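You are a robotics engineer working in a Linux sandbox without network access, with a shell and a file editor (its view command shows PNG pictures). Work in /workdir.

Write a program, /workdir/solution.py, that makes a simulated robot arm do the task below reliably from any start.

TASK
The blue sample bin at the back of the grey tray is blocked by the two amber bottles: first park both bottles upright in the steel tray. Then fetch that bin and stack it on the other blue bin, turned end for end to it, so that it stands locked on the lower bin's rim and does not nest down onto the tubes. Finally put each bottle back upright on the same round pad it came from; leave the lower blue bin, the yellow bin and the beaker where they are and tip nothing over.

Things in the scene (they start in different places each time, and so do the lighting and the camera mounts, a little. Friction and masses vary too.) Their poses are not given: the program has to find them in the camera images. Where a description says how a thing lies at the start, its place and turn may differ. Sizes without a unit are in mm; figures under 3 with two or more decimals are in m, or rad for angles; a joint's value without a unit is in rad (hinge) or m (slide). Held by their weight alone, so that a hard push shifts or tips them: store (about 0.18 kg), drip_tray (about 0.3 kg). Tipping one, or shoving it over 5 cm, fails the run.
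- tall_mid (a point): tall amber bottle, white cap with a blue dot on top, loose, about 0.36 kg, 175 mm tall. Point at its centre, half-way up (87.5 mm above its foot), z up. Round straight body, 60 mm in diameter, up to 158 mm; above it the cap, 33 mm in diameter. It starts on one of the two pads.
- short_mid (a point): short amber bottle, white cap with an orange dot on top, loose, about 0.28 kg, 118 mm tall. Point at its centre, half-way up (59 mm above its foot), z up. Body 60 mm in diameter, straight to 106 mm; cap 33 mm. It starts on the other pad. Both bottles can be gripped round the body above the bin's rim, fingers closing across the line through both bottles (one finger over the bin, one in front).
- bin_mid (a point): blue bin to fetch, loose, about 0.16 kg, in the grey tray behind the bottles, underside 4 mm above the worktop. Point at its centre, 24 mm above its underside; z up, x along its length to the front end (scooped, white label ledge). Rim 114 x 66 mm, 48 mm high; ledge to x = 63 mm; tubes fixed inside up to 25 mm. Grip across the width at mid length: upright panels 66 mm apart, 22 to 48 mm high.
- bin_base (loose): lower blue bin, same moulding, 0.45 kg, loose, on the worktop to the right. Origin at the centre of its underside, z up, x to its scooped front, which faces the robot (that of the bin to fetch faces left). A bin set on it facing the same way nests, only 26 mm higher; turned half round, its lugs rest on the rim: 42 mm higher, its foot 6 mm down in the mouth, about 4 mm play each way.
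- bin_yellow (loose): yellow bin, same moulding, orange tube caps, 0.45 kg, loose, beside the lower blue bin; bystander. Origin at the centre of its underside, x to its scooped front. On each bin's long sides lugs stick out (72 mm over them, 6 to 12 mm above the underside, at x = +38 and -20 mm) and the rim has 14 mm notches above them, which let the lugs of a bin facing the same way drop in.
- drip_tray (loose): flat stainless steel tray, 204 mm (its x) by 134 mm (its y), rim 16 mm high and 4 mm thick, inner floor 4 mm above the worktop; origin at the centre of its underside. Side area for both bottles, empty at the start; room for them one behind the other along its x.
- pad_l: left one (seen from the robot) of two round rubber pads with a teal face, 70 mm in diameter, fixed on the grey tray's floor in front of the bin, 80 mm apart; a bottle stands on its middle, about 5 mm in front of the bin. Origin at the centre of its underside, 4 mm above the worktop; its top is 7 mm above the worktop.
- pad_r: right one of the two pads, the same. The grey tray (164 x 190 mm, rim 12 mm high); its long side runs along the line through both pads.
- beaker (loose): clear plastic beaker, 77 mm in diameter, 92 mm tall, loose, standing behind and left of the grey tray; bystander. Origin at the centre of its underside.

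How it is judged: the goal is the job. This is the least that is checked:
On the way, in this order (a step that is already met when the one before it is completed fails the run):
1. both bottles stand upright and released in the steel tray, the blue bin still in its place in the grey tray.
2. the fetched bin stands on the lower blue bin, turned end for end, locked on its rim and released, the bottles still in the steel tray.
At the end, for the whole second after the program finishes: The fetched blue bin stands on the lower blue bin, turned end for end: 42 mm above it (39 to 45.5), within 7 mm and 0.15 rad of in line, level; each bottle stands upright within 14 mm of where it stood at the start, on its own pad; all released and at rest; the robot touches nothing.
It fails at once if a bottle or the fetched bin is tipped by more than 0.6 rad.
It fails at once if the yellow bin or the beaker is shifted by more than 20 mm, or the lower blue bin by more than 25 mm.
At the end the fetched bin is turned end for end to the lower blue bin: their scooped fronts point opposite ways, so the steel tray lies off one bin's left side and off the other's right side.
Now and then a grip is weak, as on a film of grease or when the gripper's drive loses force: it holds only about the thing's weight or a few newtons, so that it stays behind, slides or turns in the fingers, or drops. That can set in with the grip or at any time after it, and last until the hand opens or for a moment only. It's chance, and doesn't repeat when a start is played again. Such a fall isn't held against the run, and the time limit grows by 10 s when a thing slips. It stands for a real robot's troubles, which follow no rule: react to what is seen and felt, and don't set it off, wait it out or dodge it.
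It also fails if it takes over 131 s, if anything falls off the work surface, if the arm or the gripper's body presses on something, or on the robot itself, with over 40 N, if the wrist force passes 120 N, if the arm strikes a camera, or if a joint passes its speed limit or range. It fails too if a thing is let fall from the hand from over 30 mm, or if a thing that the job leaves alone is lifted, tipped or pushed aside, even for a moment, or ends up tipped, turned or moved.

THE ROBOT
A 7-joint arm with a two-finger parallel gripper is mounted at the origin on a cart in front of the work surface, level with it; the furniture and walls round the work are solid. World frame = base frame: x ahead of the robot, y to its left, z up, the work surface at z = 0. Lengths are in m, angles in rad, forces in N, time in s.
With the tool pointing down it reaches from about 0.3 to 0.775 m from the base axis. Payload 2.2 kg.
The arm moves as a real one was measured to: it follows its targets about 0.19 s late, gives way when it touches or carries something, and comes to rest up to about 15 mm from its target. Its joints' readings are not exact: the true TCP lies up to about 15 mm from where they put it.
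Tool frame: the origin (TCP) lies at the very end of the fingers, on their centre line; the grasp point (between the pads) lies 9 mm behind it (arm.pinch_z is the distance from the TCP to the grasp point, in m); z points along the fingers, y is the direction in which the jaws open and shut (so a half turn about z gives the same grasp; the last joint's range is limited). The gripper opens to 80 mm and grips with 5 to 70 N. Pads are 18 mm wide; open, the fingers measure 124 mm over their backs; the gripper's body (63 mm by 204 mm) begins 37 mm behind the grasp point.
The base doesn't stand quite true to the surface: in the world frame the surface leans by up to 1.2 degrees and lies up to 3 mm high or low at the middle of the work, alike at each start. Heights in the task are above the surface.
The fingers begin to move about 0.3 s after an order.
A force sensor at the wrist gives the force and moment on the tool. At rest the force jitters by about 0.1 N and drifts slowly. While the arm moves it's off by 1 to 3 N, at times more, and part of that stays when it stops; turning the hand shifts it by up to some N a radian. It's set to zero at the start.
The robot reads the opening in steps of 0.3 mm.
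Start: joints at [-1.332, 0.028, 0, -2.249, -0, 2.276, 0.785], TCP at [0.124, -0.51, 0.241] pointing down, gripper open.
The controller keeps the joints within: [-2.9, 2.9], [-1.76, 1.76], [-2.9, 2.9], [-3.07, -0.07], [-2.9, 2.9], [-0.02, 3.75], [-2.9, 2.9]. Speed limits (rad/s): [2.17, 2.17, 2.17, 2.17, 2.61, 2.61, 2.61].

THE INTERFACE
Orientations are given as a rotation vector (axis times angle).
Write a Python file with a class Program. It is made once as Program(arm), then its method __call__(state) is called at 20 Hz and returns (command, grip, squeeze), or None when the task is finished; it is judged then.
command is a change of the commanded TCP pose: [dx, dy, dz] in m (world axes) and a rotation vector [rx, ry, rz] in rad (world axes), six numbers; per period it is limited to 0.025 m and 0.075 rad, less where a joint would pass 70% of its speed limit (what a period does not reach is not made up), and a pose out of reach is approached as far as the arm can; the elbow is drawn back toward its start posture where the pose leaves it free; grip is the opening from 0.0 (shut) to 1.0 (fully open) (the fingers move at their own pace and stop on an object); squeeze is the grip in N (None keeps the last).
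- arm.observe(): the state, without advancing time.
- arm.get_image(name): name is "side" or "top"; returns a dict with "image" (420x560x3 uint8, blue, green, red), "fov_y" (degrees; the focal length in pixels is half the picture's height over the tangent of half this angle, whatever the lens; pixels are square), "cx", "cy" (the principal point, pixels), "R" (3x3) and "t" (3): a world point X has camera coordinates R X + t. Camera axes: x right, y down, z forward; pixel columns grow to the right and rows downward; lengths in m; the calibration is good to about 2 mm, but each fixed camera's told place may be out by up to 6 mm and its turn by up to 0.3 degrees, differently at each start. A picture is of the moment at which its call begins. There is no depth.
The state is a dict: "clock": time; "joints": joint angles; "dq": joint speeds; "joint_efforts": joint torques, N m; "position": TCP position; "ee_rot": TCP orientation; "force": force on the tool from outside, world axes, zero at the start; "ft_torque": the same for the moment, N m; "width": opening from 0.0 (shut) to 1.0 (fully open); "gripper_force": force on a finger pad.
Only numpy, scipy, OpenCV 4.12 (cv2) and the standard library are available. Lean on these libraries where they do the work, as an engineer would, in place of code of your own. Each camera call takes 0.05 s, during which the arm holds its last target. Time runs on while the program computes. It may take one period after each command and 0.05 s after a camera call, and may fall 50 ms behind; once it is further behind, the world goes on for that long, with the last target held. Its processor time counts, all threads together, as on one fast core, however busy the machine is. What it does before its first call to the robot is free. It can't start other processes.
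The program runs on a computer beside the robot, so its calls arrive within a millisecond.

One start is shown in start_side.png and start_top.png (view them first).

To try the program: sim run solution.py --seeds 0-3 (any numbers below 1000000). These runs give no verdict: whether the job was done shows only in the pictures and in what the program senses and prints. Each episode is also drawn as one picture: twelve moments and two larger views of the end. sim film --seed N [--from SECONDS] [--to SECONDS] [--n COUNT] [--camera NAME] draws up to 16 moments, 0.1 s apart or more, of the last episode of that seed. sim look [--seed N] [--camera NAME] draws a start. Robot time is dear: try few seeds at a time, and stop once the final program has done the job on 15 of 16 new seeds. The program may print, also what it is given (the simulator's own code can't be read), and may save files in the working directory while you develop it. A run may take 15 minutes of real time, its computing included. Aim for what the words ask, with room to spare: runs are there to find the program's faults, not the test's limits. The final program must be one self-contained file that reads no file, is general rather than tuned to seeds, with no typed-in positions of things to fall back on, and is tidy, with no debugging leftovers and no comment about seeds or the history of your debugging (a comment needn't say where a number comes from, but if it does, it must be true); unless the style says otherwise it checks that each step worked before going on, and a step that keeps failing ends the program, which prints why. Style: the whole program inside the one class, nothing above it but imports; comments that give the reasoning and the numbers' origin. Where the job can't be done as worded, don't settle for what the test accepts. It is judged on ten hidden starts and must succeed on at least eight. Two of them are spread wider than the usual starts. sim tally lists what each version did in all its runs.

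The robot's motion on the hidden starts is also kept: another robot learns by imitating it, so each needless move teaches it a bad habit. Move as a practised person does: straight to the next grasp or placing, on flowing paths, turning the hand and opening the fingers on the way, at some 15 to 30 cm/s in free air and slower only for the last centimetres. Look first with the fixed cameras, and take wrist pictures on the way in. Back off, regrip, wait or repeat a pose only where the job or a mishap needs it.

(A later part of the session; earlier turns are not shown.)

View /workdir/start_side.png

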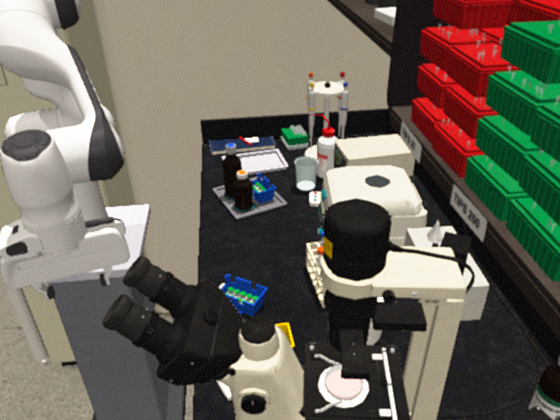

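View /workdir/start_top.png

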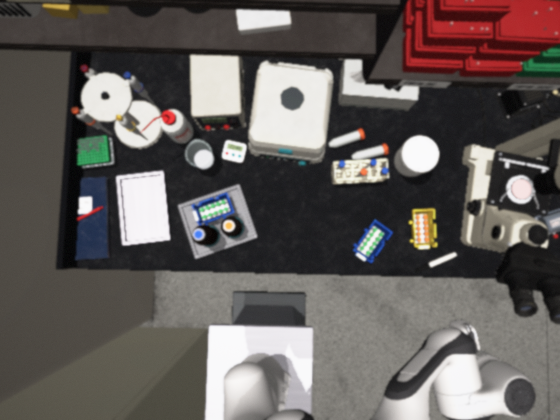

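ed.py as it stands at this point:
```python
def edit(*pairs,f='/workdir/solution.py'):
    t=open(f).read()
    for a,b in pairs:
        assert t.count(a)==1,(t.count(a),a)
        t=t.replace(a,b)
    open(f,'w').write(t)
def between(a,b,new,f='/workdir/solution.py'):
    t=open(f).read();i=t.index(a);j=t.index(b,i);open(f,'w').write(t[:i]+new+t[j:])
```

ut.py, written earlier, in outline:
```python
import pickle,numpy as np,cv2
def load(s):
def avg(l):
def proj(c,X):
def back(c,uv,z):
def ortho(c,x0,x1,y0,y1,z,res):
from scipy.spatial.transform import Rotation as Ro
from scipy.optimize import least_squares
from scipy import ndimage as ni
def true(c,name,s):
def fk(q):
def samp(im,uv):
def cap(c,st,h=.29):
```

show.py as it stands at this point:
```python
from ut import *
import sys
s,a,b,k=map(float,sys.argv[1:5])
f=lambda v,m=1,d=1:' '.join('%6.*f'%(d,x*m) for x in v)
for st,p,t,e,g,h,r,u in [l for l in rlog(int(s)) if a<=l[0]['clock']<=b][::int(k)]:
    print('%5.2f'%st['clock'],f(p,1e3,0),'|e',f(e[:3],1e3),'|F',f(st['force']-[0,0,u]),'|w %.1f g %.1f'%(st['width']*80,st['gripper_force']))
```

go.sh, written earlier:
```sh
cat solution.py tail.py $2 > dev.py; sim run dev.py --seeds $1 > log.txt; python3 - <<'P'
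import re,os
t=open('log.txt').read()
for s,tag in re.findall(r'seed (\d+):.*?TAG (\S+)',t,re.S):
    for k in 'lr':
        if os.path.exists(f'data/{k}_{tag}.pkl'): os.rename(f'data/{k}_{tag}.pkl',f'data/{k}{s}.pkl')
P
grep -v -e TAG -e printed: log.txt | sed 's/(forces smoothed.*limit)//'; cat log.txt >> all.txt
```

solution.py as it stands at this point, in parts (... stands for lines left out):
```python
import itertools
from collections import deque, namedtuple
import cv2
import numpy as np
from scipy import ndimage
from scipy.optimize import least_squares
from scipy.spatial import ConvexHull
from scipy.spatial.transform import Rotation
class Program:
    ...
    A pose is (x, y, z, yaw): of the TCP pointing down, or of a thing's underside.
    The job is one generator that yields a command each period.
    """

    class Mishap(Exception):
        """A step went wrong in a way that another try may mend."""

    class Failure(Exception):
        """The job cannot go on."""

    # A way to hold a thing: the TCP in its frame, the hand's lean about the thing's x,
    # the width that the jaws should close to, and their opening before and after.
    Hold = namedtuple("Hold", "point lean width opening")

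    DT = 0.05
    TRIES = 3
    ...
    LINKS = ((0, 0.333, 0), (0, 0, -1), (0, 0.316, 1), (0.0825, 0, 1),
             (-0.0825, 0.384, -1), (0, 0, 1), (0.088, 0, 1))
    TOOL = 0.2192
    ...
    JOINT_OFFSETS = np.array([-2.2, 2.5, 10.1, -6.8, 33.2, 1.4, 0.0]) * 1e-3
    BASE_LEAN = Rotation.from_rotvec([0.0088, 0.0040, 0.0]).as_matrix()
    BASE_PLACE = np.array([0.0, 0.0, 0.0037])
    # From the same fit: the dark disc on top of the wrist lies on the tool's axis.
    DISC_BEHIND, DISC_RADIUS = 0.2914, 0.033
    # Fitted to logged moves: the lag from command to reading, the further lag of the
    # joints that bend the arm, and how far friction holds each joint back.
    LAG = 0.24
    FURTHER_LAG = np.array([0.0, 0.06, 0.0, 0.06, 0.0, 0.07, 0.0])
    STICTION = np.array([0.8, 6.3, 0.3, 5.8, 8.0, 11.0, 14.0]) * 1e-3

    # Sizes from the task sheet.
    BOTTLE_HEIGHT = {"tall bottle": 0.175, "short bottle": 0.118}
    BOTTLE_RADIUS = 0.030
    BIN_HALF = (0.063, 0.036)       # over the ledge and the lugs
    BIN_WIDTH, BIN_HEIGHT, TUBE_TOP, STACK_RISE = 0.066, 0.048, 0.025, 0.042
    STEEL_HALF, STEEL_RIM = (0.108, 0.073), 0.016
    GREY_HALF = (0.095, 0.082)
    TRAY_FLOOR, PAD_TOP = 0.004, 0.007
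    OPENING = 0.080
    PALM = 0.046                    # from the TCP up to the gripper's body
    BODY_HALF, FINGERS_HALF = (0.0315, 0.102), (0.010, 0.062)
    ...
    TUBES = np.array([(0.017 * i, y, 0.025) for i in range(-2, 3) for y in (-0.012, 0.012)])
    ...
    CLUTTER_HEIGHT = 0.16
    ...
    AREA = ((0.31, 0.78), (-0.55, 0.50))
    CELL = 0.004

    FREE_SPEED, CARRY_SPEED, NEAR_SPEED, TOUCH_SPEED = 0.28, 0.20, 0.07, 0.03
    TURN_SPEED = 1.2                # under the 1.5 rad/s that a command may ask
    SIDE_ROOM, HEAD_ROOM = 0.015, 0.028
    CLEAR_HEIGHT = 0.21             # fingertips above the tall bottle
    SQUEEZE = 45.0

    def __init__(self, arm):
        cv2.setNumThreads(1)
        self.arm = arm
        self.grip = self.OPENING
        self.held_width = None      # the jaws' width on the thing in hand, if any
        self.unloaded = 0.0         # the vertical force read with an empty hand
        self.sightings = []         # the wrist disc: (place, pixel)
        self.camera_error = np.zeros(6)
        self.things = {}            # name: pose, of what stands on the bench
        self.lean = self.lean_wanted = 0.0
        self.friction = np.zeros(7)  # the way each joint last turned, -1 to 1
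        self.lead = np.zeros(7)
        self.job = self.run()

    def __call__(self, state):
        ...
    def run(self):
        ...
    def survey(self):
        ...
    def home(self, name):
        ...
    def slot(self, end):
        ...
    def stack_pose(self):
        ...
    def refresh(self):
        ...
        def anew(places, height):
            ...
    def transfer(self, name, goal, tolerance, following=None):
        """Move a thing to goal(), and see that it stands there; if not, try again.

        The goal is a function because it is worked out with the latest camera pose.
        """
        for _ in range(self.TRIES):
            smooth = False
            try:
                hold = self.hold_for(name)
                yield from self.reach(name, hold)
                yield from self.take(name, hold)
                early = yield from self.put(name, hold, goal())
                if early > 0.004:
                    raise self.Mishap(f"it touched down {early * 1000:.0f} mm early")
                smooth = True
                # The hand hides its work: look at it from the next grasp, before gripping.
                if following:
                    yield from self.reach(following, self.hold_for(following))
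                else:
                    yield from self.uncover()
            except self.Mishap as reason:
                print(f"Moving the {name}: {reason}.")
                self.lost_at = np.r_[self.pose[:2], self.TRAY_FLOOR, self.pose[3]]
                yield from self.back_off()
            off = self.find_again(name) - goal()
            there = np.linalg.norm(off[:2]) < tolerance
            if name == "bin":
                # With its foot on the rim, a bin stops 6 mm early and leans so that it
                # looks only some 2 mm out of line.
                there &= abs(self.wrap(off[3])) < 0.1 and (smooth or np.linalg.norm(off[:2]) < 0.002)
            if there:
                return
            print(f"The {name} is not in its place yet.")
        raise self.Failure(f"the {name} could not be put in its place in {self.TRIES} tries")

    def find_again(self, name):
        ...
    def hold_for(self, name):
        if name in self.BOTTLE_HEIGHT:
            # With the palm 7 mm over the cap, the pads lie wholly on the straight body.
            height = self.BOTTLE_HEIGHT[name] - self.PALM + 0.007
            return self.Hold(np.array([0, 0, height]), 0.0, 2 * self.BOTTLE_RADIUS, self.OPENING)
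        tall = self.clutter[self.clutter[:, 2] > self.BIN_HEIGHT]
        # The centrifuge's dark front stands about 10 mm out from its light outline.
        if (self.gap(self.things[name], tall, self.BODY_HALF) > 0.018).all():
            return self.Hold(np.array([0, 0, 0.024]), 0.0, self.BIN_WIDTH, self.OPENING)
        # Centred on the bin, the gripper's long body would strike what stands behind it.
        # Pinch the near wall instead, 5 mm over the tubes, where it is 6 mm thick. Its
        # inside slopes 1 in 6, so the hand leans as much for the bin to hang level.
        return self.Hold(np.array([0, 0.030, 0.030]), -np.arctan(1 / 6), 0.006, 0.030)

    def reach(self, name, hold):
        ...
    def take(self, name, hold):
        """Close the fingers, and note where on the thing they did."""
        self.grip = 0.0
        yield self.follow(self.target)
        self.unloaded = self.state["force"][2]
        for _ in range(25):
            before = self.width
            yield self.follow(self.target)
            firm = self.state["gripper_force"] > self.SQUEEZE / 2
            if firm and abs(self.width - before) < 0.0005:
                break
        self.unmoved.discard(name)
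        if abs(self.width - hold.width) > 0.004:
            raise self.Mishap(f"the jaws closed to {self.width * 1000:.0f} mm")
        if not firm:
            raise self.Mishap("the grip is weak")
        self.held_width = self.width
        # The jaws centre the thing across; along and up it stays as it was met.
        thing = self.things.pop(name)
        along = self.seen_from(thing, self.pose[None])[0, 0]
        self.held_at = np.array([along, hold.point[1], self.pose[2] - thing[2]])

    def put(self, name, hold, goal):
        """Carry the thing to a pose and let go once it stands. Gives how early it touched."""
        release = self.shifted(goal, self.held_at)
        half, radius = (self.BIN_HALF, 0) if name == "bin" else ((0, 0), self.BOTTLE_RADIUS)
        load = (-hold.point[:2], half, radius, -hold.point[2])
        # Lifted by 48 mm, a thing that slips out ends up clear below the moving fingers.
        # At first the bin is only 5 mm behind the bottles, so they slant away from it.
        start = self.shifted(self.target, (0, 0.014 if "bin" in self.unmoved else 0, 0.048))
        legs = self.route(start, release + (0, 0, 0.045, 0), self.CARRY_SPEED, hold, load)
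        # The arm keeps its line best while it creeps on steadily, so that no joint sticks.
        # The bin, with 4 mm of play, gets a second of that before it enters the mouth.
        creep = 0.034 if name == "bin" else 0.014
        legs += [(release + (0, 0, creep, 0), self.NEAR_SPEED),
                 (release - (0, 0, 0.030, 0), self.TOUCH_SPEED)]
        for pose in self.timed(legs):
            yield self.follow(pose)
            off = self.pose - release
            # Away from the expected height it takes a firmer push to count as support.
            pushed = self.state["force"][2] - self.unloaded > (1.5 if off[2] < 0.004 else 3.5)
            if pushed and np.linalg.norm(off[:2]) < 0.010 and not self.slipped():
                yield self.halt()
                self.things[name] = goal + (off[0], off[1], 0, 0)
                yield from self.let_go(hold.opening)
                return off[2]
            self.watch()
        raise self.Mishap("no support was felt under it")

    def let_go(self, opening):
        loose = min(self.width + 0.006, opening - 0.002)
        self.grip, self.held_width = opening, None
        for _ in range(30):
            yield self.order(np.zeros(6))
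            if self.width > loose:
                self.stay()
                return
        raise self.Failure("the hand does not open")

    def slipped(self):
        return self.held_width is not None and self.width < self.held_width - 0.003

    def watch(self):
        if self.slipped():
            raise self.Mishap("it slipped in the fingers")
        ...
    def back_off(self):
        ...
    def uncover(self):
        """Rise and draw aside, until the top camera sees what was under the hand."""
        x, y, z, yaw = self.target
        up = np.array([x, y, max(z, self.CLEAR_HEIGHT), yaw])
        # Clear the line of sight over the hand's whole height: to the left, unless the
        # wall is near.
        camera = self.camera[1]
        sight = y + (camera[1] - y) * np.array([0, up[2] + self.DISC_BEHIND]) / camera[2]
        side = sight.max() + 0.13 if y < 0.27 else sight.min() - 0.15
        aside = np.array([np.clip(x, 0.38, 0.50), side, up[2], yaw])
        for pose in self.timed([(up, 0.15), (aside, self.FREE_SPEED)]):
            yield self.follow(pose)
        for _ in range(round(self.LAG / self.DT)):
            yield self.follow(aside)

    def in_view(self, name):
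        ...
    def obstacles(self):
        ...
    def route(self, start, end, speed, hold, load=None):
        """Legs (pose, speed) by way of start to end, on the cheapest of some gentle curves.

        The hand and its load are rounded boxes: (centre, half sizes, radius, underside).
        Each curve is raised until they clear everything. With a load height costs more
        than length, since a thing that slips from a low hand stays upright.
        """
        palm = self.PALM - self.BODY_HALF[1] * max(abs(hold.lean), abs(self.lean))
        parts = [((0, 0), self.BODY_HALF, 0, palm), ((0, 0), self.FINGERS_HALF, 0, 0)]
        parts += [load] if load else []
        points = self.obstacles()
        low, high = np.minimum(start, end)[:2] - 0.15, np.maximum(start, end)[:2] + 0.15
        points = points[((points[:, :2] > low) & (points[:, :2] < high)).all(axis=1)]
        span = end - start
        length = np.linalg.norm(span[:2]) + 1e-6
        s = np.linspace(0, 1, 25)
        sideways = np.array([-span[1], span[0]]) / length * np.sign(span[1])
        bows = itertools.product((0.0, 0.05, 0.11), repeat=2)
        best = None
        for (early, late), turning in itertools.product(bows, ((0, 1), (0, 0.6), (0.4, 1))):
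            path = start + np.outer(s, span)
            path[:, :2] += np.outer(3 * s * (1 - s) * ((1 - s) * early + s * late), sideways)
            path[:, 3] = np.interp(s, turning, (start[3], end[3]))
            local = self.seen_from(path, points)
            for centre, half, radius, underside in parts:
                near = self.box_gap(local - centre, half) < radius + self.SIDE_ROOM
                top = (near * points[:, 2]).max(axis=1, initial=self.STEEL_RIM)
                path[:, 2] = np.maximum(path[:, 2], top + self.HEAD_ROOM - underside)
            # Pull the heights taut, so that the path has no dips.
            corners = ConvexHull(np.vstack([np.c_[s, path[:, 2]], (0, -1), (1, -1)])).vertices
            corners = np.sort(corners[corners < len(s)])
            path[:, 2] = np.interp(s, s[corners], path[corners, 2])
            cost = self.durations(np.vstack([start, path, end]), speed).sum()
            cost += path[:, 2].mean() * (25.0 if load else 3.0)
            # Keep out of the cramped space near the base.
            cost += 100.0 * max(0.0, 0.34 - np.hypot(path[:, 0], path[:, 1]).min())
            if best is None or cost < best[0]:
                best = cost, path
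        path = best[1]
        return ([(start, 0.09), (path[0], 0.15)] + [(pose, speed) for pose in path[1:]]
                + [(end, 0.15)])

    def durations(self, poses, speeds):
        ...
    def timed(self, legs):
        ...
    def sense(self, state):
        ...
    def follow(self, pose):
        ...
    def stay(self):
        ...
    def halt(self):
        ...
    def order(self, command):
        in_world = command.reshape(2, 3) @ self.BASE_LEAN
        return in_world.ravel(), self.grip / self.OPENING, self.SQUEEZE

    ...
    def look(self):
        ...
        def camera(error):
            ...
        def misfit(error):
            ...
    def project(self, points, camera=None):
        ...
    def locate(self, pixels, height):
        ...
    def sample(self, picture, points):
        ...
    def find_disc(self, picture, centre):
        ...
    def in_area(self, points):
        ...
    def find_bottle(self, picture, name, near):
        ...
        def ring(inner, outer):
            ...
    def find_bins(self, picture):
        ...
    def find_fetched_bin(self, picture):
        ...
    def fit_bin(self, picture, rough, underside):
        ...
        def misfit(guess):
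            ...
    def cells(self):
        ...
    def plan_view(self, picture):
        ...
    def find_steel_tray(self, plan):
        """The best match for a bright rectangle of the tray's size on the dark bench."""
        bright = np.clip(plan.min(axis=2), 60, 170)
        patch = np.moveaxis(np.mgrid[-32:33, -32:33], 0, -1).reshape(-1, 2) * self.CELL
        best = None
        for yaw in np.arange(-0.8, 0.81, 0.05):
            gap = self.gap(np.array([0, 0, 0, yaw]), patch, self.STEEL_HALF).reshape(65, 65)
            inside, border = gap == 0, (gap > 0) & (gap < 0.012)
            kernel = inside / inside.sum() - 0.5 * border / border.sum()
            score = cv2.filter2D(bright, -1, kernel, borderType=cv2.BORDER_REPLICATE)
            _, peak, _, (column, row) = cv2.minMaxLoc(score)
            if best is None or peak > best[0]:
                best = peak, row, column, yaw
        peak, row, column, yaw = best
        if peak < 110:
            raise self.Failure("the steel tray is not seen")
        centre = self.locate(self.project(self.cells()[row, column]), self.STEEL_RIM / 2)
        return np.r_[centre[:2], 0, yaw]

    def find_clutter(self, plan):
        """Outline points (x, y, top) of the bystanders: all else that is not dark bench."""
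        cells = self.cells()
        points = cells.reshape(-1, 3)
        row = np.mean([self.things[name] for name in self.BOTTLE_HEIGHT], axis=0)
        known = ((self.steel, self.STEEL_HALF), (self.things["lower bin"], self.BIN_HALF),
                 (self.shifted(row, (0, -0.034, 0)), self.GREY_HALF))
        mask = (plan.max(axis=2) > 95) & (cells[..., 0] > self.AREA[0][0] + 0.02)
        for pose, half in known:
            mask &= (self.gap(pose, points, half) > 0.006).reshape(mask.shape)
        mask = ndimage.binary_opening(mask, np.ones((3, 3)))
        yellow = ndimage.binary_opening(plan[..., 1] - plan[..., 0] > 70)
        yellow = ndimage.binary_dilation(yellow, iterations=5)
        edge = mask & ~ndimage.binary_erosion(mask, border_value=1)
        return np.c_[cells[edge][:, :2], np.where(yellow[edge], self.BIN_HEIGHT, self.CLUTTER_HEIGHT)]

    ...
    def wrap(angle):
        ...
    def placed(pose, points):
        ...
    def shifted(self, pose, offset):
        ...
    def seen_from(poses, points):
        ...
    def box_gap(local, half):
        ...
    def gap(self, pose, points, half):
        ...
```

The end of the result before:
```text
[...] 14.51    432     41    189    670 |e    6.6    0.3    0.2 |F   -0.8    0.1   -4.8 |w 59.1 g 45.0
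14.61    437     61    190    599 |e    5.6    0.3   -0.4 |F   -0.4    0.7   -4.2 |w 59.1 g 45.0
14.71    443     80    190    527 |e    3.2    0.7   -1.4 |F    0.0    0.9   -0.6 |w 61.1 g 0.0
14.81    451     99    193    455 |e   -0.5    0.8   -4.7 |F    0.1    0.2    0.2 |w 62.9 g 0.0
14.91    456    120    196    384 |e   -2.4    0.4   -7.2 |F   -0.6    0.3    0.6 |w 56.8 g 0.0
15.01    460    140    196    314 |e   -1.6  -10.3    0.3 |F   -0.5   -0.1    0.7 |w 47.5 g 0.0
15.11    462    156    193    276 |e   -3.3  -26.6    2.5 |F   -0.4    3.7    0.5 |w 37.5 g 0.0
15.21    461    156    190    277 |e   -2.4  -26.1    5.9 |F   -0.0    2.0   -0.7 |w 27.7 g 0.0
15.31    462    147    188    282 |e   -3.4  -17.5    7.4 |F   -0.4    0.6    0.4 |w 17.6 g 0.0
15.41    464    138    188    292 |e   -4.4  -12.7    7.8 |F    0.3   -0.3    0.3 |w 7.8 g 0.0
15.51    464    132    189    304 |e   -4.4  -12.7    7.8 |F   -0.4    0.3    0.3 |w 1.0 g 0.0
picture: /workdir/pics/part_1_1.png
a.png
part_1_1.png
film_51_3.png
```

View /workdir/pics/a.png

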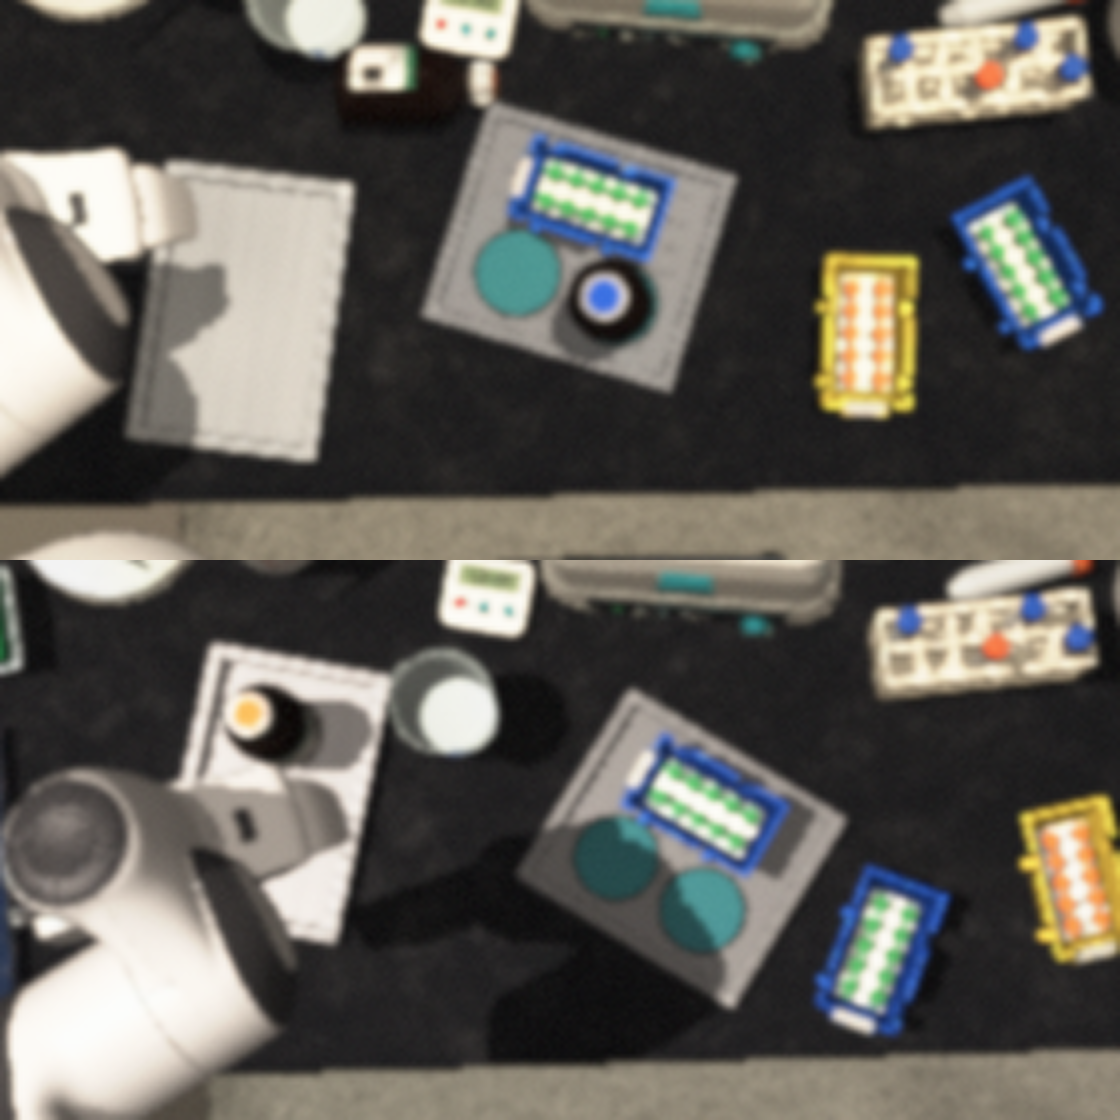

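```bash
cd /workdir; python3 - <<'E'
from ed import *
edit(('''    class Failure(Exception):''','''    class WeakGrip(Mishap):
        """The grip is weak, and the thing stands where it was found."""

    class Failure(Exception):'''),
("    TRIES = 3","    TRIES = 4"),
("""            except self.Mishap as reason:
                print(f"Moving""","""            except self.WeakGrip:
                print(f"The grip on the {name} is weak: gripping afresh.")
                yield from self.let_go(hold.opening)
                continue
            except self.Mishap as reason:
                print(f"Moving"""),
("""            firm = self.state["gripper_force"] > self.SQUEEZE / 2
            if firm and abs""","""            if self.is_firm() and abs"""),
("""        if not firm:
            raise self.Mishap("the grip is weak")""","""        if not self.is_firm():
            raise self.WeakGrip"""),
("        self.grip = 0.0\n","        self.grip, self.squeeze = 0.0, self.SQUEEZE\n"),
("        self.grip = self.OPENING\n","        self.grip, self.squeeze = self.OPENING, self.SQUEEZE\n"),
("self.grip / self.OPENING, self.SQUEEZE","self.grip / self.OPENING, self.squeeze"),
("    SQUEEZE = 45.0","    SQUEEZE, FULL_SQUEEZE = 45.0, 70.0"),
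("        thing = self.things.pop(name)\n","        thing = self.things[name]\n"),
("        release = self.shifted(goal, self.held_at)\n","        thing, grasp = self.things.pop(name), self.pose\n        release = self.shifted(goal, self.held_at)\n"),
("""        for pose in self.timed(legs):
            yield self.follow(pose)
            off = self.pose - release
""","""        lifted = False
        for pose in self.timed(legs):
            yield self.follow(pose)
            lifted |= self.pose[2] > grasp[2] + 0.020
            if not self.is_firm():
                # Under way, all that helps is to squeeze harder; else stand it back first.
                self.squeeze = self.FULL_SQUEEZE
                if not lifted:
                    yield from self.lower_back(grasp)
                    self.things[name] = thing
                    raise self.WeakGrip
            off = self.pose - release
"""),
("if pushed and np.linalg.norm(off[:2])","if lifted and pushed and np.linalg.norm(off[:2])"),
("    def let_go(",'''    def lower_back(self, grasp):
        yield self.halt()
        for pose in [*self.timed([(grasp, self.NEAR_SPEED)]), *[grasp] * self.LAG_PERIODS]:
            yield self.follow(pose)
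            self.watch()

    def let_go('''),
("    LAG = 0.24\n","    LAG, LAG_PERIODS = 0.24, 5\n"),("range(round(self.LAG / self.DT))","range(self.LAG_PERIODS)"),
("    def slipped(",'''    def is_firm(self):
        return self.state["gripper_force"] > self.SQUEEZE / 2

    def slipped('''),
("        # The centrifuge's dark front stands about 10 mm out from its light outline.\n",""),("self.BODY_HALF) > 0.018)","self.BODY_HALF) > 0.006)"),
("""        mask = (plan.max(axis=2) > 95) & (cells[..., 0] > self.AREA[0][0] + 0.02)
""","""        light = plan.max(axis=2)
        mask = (light > np.median(light) + 55) & (cells[..., 0] > self.AREA[0][0] + 0.02)
"""),
("""        mask = ndimage.binary_opening(mask, np.ones((3, 3)))
""","""        mask = ndimage.binary_opening(mask, np.ones((3, 3)))
        # The centrifuge's dark front and the beaker's clear rim stand about 10 mm further out.
        mask = ndimage.distance_transform_edt(~mask) <= 3
        # The yellow bin is known to be low.
"""),("yellow, iterations=5)","yellow, iterations=10)"),
("""        best = None
        for yaw in np.arange""","""        in_reach = np.linalg.norm(self.cells(), axis=2) < 0.73
        best = None
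        for yaw in np.arange"""),
("cv2.minMaxLoc(score)","cv2.minMaxLoc(score * in_reach)"),
("        if peak < 110:","        if peak < 95:               # a perfect match gives 170 - 60 / 2"),
)
t=open('inj.py').read();i=t.index("plan={");j=t.index("[s._tag]")
open('inj.py','w').write(t[:i]+"plan={'-0.06580':{3:(0,.008)},'-0.07211':{3:1.2,5:(0,.012)},'-0.06072':{3:(-.008,0)},'-0.07067':{1:.01,3:.25,5:(0,-.008)}}"+t[j:])
E
sh go.sh 0-3 inj.py
```

```text
seed 0: ran (29.77 s, 0.07 s of it while the program computed)
  peaks : {'wrist_N': 7.07, 'joint_speed': 0.56}
    5.02 gripped short bottle w 59.1 err [ 1.1 -0.8  2.  -0.7] n 4
    8.82   down [0.5 1.4] early 0.4
    12.22      seen [ 2.7 -0.8]
    12.92 gripped tall bottle w 59.1 err [ 0.6 -0.5  1.2  1.2] n 5
    17.12   down [1.6 0.4] early 0.4
    20.52      seen [ 1.2 -1.1]
    21.22 gripped bin w 5.8 err [ 1.4 -0.7  0.7  5.1] n 6
    21.22 INJECT (0, 0.008)
    25.22   down [1.3 0.6] early 5.4
    Moving the bin: it touched down 5 mm early.
    25.22 BACKOFF
    Stopped: the bin is not seen standing upright
seed 1: ran (53.96 s, 0.06 s of it while the program computed)
  peaks : {'wrist_N': 8.95, 'joint_speed': 0.66}
    5.01 gripped short bottle w 59.1 err [ 1.3 -0.7  2.1  2.2] n 5
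    8.61   down [-0.3  1.1] early 0.4
    11.91      seen [ 1.6 -0.6]
    12.61 gripped tall bottle w 59.1 err [ 0.2 -0.6  1.3  2.6] n 6
    16.66   down [1.9 0.4] early 0.4
    20.01      seen [ 0.6 -1.2]
    20.61 gripped bin w 65.4 err [1.4 0.4 1.5 3.9] n 7
    20.61 INJECT 1.2
    Moving the bin: it slipped in the fingers.
    22.41 BACKOFF
    25.51      STACK [[103.6 187.8]] 0.418
    The bin is not in its place yet.
    28.21 gripped bin w 65.4 err [ 1.5 -0.1  1.5 -0.9] n 8
    32.36   down [0.4 0.6] early -3.1
    36.66      STACK [[ 2.4 -0.3]] 0.005
    37.36 gripped tall bottle w 59.1 err [1.7 0.3 1.  0.1] n 9
    37.36 INJECT (0, 0.012)
    41.06   down [-1.6  0.5] early 4.1
    Moving the tall bottle: it touched down 4 mm early.
    41.06 BACKOFF
    43.31      seen [13.1 -5.6]
    46.71 gripped short bottle w 59.1 err [0.9 0.5 1.  2.2] n 10
    50.46   down [2.6 1.6] early -0.4
    52.61      seen [-0.3  0.6]
    Done: the bin is stacked and both bottles are back on their pads.
seed 2: ran (56.37 s, 0.07 s of it while the program computed)
  peaks : {'wrist_N': 8.54, 'joint_speed': 0.57}
    4.82 gripped short bottle w 59.1 err [ 2.  -0.3  1.8  4.3] n 5
    8.92   down [1.2 0.6] early 0.7
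    12.47      seen [ 1.8 -1.7]
    13.17 gripped tall bottle w 59.1 err [ 0.1 -0.1  1.1  0.6] n 6
    17.32   down [1.1 0.9] early 0.8
    20.82      seen [ 1.6 -3.5]
    21.42 gripped bin w 65.4 err [ 1.4 -0.1  1.2  4.9] n 7
    21.42 INJECT (-0.008, 0)
    25.22   down [ 0.2 -0.3] early 5.2
    Moving the bin: it touched down 5 mm early.
    25.22 BACKOFF
    28.12      STACK [[-4.4 -0.7]] -0.002
    The bin is not in its place yet.
    30.87 gripped bin w 65.4 err [ 1.3 -0.5  1.3  0.4] n 8
    The grip on the bin is weak: gripping afresh.
    32.97 gripped bin w 65.4 err [ 0.   0.1 -0.   0.1] n 8
    35.82   down [-0.1 -0.3] early -0.6
    39.67      STACK [[ 0.8 -0.8]] 0.004
    40.37 gripped tall bottle w 59.1 err [2.4 0.4 0.8 0.8] n 8
    44.52   down [-2.1 -0.1] early -0.3
    48.07      seen [-2.5 -1.1]
    48.77 gripped short bottle w 59.1 err [1.2 0.1 1.7 0.8] n 9
    52.87   down [1.5 1.4] early -0.6
    55.02      seen [ 1.5 -1.1]
    Done: the bin is stacked and both bottles are back on their pads.
seed 3: ran (60.81 s, 0.06 s of it while the program computed)
  peaks : {'wrist_N': 13.35, 'joint_speed': 0.63}
    5.26 gripped short bottle w 59.1 err [ 1.8 -0.4  2.   1.6] n 6
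    5.26 INJECT 0.01
    The grip on the short bottle is weak: gripping afresh.
    7.66 gripped short bottle w 59.1 err [-0.2 -0.2 -0.5  0.1] n 6
    11.56   down [ 0.3 -0.6] early 0.5
    15.21      seen [0.5 0.1]
    15.91 gripped tall bottle w 59.1 err [ 0.3 -0.7  1.3  6.8] n 7
    15.91 INJECT 0.25
    Moving the tall bottle: the hand met something.
    16.91 BACKOFF
    19.51      seen [0.456 0.057 0.004 1.506]
    The tall bottle is not in its place yet.
    22.21 gripped tall bottle w 59.1 err [ 0.1 -0.1  1.3 -0.2] n 8
    26.36   down [1.6 0.5] early -2.5
    30.31      seen [ 0.2 -1.7]
    30.91 gripped bin w 65.4 err [ 1.7  0.2  1.6 -1.5] n 9
    30.91 INJECT (0, -0.008)
    The grip on the bin is weak: gripping afresh.
    33.01 gripped bin w 65.4 err [-0.   0.2 -0.  -0.4] n 9
    39.41   down [ 1.1 -0.3] early -0.1
    44.21      STACK [[0.8 0.5]] 0.007
    44.91 gripped tall bottle w 59.1 err [2.2 0.3 0.9 0.9] n 10
    48.86   down [-1.4 -0.6] early -0.1
    52.51      seen [-2.  -0.6]
    53.21 gripped short bottle w 59.1 err [ 0.4  1.   1.2 -9.2] n 11
    57.31   down [2.4 2. ] early -0.5
    59.46      seen [-0.   0.3]
    Done: the bin is stacked and both bottles are back on their pads.
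seed 0 drawn, picture: /workdir/pics/film_55_0.png
seed 1 drawn, picture: /workdir/pics/film_55_1.png
seed 2 drawn, picture: /workdir/pics/film_55_2.png
seed 3 drawn, picture: /workdir/pics/film_55_3.png
4 run
```

```bash
cd /workdir; python3 - <<'E'
from ut import *
cv2.imwrite('pics/a.png',cv2.resize(pickle.load(open(f'data/r0.pkl','rb'))[0][-1][2]['image'][170:320,200:430],None,fx=4,fy=4,interpolation=cv2.INTER_CUBIC))
E
python3 show.py 3 16.3 17.8 2; python3 show.py 3 33 39.4 6
```

View /workdir/pics/a.png

```text
16.31    458     55    144   1507 |e   -0.8    0.5    0.2 |F   -0.5   -1.2   -0.8 |w 59.1 g 45.0
16.41    458     55    145   1503 |e   -1.6    0.3    3.4 |F   -0.4   -0.9   -4.5 |w 59.1 g 45.0
16.51    457     56    146   1503 |e    0.0    0.0    0.0 |F   -0.8   -0.8   -1.4 |w 61.1 g 0.0
16.61    457     57    155   1504 |e    0.5   -1.3   -8.2 |F   -1.0   -0.2    0.5 |w 62.9 g 0.0
16.71    457     58    160   1505 |e   -0.4   -1.8  -13.5 |F   -0.1   -0.6   -2.0 |w 58.1 g 70.0
16.81    457     58    159   1505 |e   -0.1   -1.8  -13.1 |F   -1.6    0.0    5.6 |w 58.1 g 70.0
16.91    457     58    159   1506 |e    0.0    0.0    0.0 |F   -3.0    0.4    9.8 |w 58.1 g 70.0
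17.01    457     58    159   1507 |e   -0.1   -0.0    0.0 |F   -4.6    0.2   12.6 |w 58.1 g 70.0
17.11    457     58    159   1507 |e   -0.1   -0.1    0.0 |F   -4.1    0.2   12.0 |w 58.1 g 70.0
17.21    457     58    159   1507 |e   -0.1   -0.1    0.0 |F   -4.2   -0.0   12.2 |w 58.1 g 70.0
17.31    457     58    159   1507 |e   -0.1   -0.1    0.0 |F   -4.2    0.3   12.4 |w 58.1 g 70.0
17.41    457     58    159   1507 |e    0.0    0.0    0.0 |F   -4.4    0.1   12.4 |w 58.1 g 70.0
17.51    457     58    159   1508 |e    0.0    0.0    0.0 |F   -4.4    0.1   12.3 |w 58.1 g 70.0
17.61    457     58    159   1508 |e    0.0    0.0    0.0 |F   -4.4    0.1   12.4 |w 58.1 g 70.0
17.71    457     58    159   1508 |e    0.0    0.0    0.0 |F   -4.4    0.2   12.3 |w 58.1 g 70.0
33.01    532     95     29   1505 |e    0.0   -0.2    0.0 |F   -1.2   -0.4    1.0 |w 65.4 g 45.0
33.31    532     95     29   1505 |e    0.1   -0.2    0.3 |F   -1.8   -0.5    3.0 |w 65.4 g 45.0
33.61    532     96     32   1507 |e   -0.2   -0.3    8.4 |F   -0.3   -0.3   -2.4 |w 65.4 g 45.0
33.91    535     97     64   1508 |e   -3.0   -2.0    3.1 |F   -0.2   -0.1   -2.8 |w 65.4 g 45.0
34.21    534     97    108   1507 |e   -2.1   -2.3   -3.9 |F    0.4   -0.1   -1.3 |w 65.4 g 45.0
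34.51    530     81    138   1431 |e    0.4   -0.8    0.9 |F   -0.4    1.1   -0.9 |w 65.4 g 45.0
34.81    524     24    149   1226 |e   -1.1    3.8    3.7 |F   -0.5   -0.1   -1.5 |w 65.4 g 45.0
35.11    511    -32    160    988 |e   -1.4    2.3    1.0 |F    0.1   -0.3   -1.5 |w 65.4 g 45.0
35.41    494    -88    170    751 |e   -0.0    0.4    0.1 |F   -0.3    0.5   -1.5 |w 65.4 g 45.0
35.71    481   -146    179    511 |e   -0.1    0.5   -0.4 |F   -0.0   -0.5   -1.7 |w 65.4 g 45.0
36.01    472   -203    192    272 |e    1.0   -1.5   -4.6 |F   -0.1    0.6   -1.2 |w 65.4 g 45.0
36.31    474   -263    200     34 |e    1.5   -0.5   -3.3 |F   -0.2    0.7   -1.7 |w 65.4 g 45.0
36.61    492   -319    206   -199 |e   -1.8   -0.8   -1.0 |F   -1.0    0.0   -0.9 |w 65.4 g 45.0
36.91    509   -361    197   -367 |e    1.1   -0.5    4.6 |F   -0.2   -0.8   -0.6 |w 65.4 g 45.0
37.21    513   -368    155   -400 |e    2.0   -1.2    8.4 |F    0.1    0.2   -1.9 |w 65.4 g 45.0
37.51    515   -369    118   -400 |e   -0.4   -0.6    3.7 |F    0.3    0.1   -1.8 |w 65.4 g 45.0
37.81    515   -370    103   -411 |e   -0.0    1.2   -3.6 |F   -0.4   -0.0   -1.4 |w 65.4 g 45.0
38.11    517   -369     93   -412 |e   -2.1    0.2   -4.0 |F   -0.2   -0.0   -1.8 |w 65.4 g 45.0
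38.41    517   -369     82   -412 |e   -2.2    0.2   -2.1 |F   -0.5    0.4   -1.5 |w 65.4 g 45.0
38.71    516   -370     74   -406 |e   -1.7    0.6   -2.9 |F    0.1   -0.1   -1.7 |w 65.4 g 45.0
39.01    516   -369     67   -404 |e    0.0    0.0    0.0 |F   -1.4    0.9    4.1 |w 65.4 g 45.0
39.31    516   -370     67   -403 |e    0.0    0.0    0.0 |F   -1.2    0.7    2.9 |w 65.4 g 45.0
```

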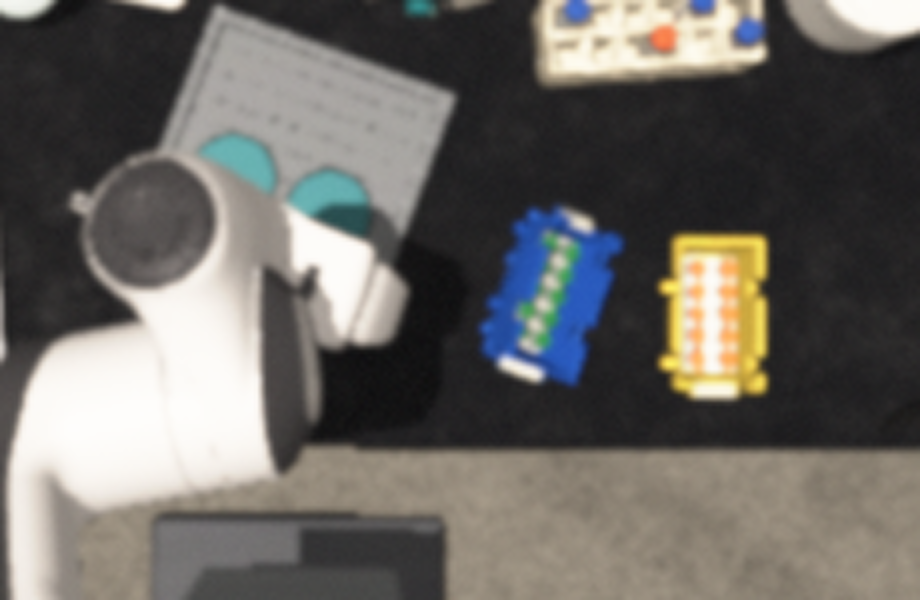

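```bash
cd /workdir; python3 - <<'E'
from ed import *
edit(("""        span = end - start
""","""        # Clutter that the hand must come down beside anyway need only be passed no closer.
        ends, rooms = np.array([start, end]), []
        for centre, half, radius, underside in parts:
            gaps = self.box_gap(self.seen_from(ends, points) - centre, half)
            beside = (points[:, 2] == self.CLUTTER_HEIGHT) & (points[:, 2] > ends[:, 2:3] + underside)
            rooms.append(np.min(gaps - 0.003, axis=0, where=beside, initial=radius + self.SIDE_ROOM))
        span = end - start
"""),
("""            for centre, half, radius, underside in parts:
                near = self.box_gap(local - centre, half) < radius + self.SIDE_ROOM""","""            for (centre, half, _, underside), room in zip(parts, rooms):
                near = self.box_gap(local - centre, half) < room"""))
E
cat > paths.py <<'E'
from ut import *
from solution import Program
class Arm:
    def observe(s): return d['st']
    def get_image(s,n): return d[n][0]
o=[]
for s in range(20):
    d=load(s);P=Program(Arm());P.sense(d['st']);P.stay();P.survey();T=P.things
    a,b=sorted(P.BOTTLE_HEIGHT,key=lambda n:-T[n][1]);txt=[]
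    im=cv2.resize(d['top'][0]['image'],None,fx=1.25,fy=1.25)
    def draw(legs,c,z):
        p=np.array([l[0] for l in legs]);cv2.polylines(im,[np.round(P.project(p[:,:3]*[1,1,0])*1.25).astype(np.int32)],False,c);return '%3d'%((p[:,2].max()-z)*1e3)
    for n,g in((a,P.slot(1)),(b,P.slot(-1)),('bin',P.stack_pose()),(b,P.home(b)),(a,P.home(a))):
        h=P.hold_for(n);gr=P.shifted(T[n],h.point);st=P.target+(0,0,np.clip(.21-P.target[2],0,.045),0)
        e=draw(P.route(st,gr+(0,0,.06,0),.28,h),(0,200,0),max(st[2],gr[2]+.06));P.lean=h.lean;P.unmoved.discard(n);T.pop(n)
        half,r=(P.BIN_HALF,0) if n=='bin' else((0,0),.03);rel=P.shifted(g,h.point)
        l=draw(P.route(P.shifted(gr,(0,.014*('bin' in P.unmoved),.048)),rel+(0,0,.045,0),.2,h,(-h.point[:2],half,r,-h.point[2])),(0,0,255),h.point[2])
        T[n]=g;P.target=rel;txt.append(f'+{e} {n[0]}{"*" if h.lean else " "}{l}')
    print(s,' | '.join(txt))
    im=im[150:400,130:570].copy();cv2.putText(im,str(s),(5,240),0,.6,(0,255,255),2);o.append(im)
cv2.imwrite('pics/a.png',np.vstack([np.hstack(o[i:i+4]) for i in range(0,len(o),4)]))
E
python3 paths.py
```

View /workdir/pics/a.png

```text
0 +  0 s  55 | +  6 t  54 | + 21 b* 87 | +  6 t  52 | + 21 s  52
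1 +  0 s  55 | +  6 t  54 | + 21 b  87 | +  6 t  51 | + 21 s  52
2 +  0 s  63 | +  6 t  54 | + 21 b  87 | +  6 t  51 | + 21 s  63
3 +  0 s  55 | +  6 t  54 | + 21 b  87 | +  6 t  51 | + 21 s  52
4 +  0 s  55 | +  6 t  54 | + 21 b* 87 | +  6 t  51 | + 21 s  52
5 +  0 t  54 | + 21 s  55 | + 21 b  87 | +  6 s  52 | +  6 t  51
6 +  0 t  54 | + 21 s  55 | + 21 b* 87 | +  6 s  52 | +  6 t  51
7 +  0 s  55 | +  6 t  54 | + 21 b* 87 | +  6 t  52 | + 21 s  52
8 +  0 t  55 | + 21 s  55 | + 21 b  87 | +  6 s  52 | +  6 t  52
9 +  0 t  54 | + 21 s  55 | + 21 b  87 | +  6 s  52 | +  6 t  51
10 +  0 s  55 | +  6 t  54 | + 21 b  87 | +  6 t  51 | + 21 s  52
11 +  0 t  54 | + 21 s  55 | + 21 b* 87 | +  6 s  52 | +  6 t  51
12 +  0 s 109 | +  6 t  54 | + 21 b  87 | +  6 t  52 | + 21 s 109
13 +  0 s 109 | +  6 t  54 | + 21 b  87 | +  6 t  51 | + 21 s 109
14 +  0 t  54 | + 21 s  55 | + 21 b 164 | +  6 s  52 | +  6 t  51
15 +  0 t  54 | + 21 s  54 | + 21 b* 87 | +  6 s  52 | +  6 t  51
16 +  0 s  63 | +  6 t  54 | + 21 b* 87 | +  6 t  52 | + 21 s  63
17 +  0 t  54 | + 21 s  55 | + 22 b* 87 | +  7 s  52 | +  6 t  52
18 +  0 t  54 | + 21 s  55 | + 22 b  87 | +  7 s  52 | +  6 t  52
19 +  0 t  54 | + 21 s  63 | + 22 b  87 | +  7 s  63 | +  6 t  52
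```

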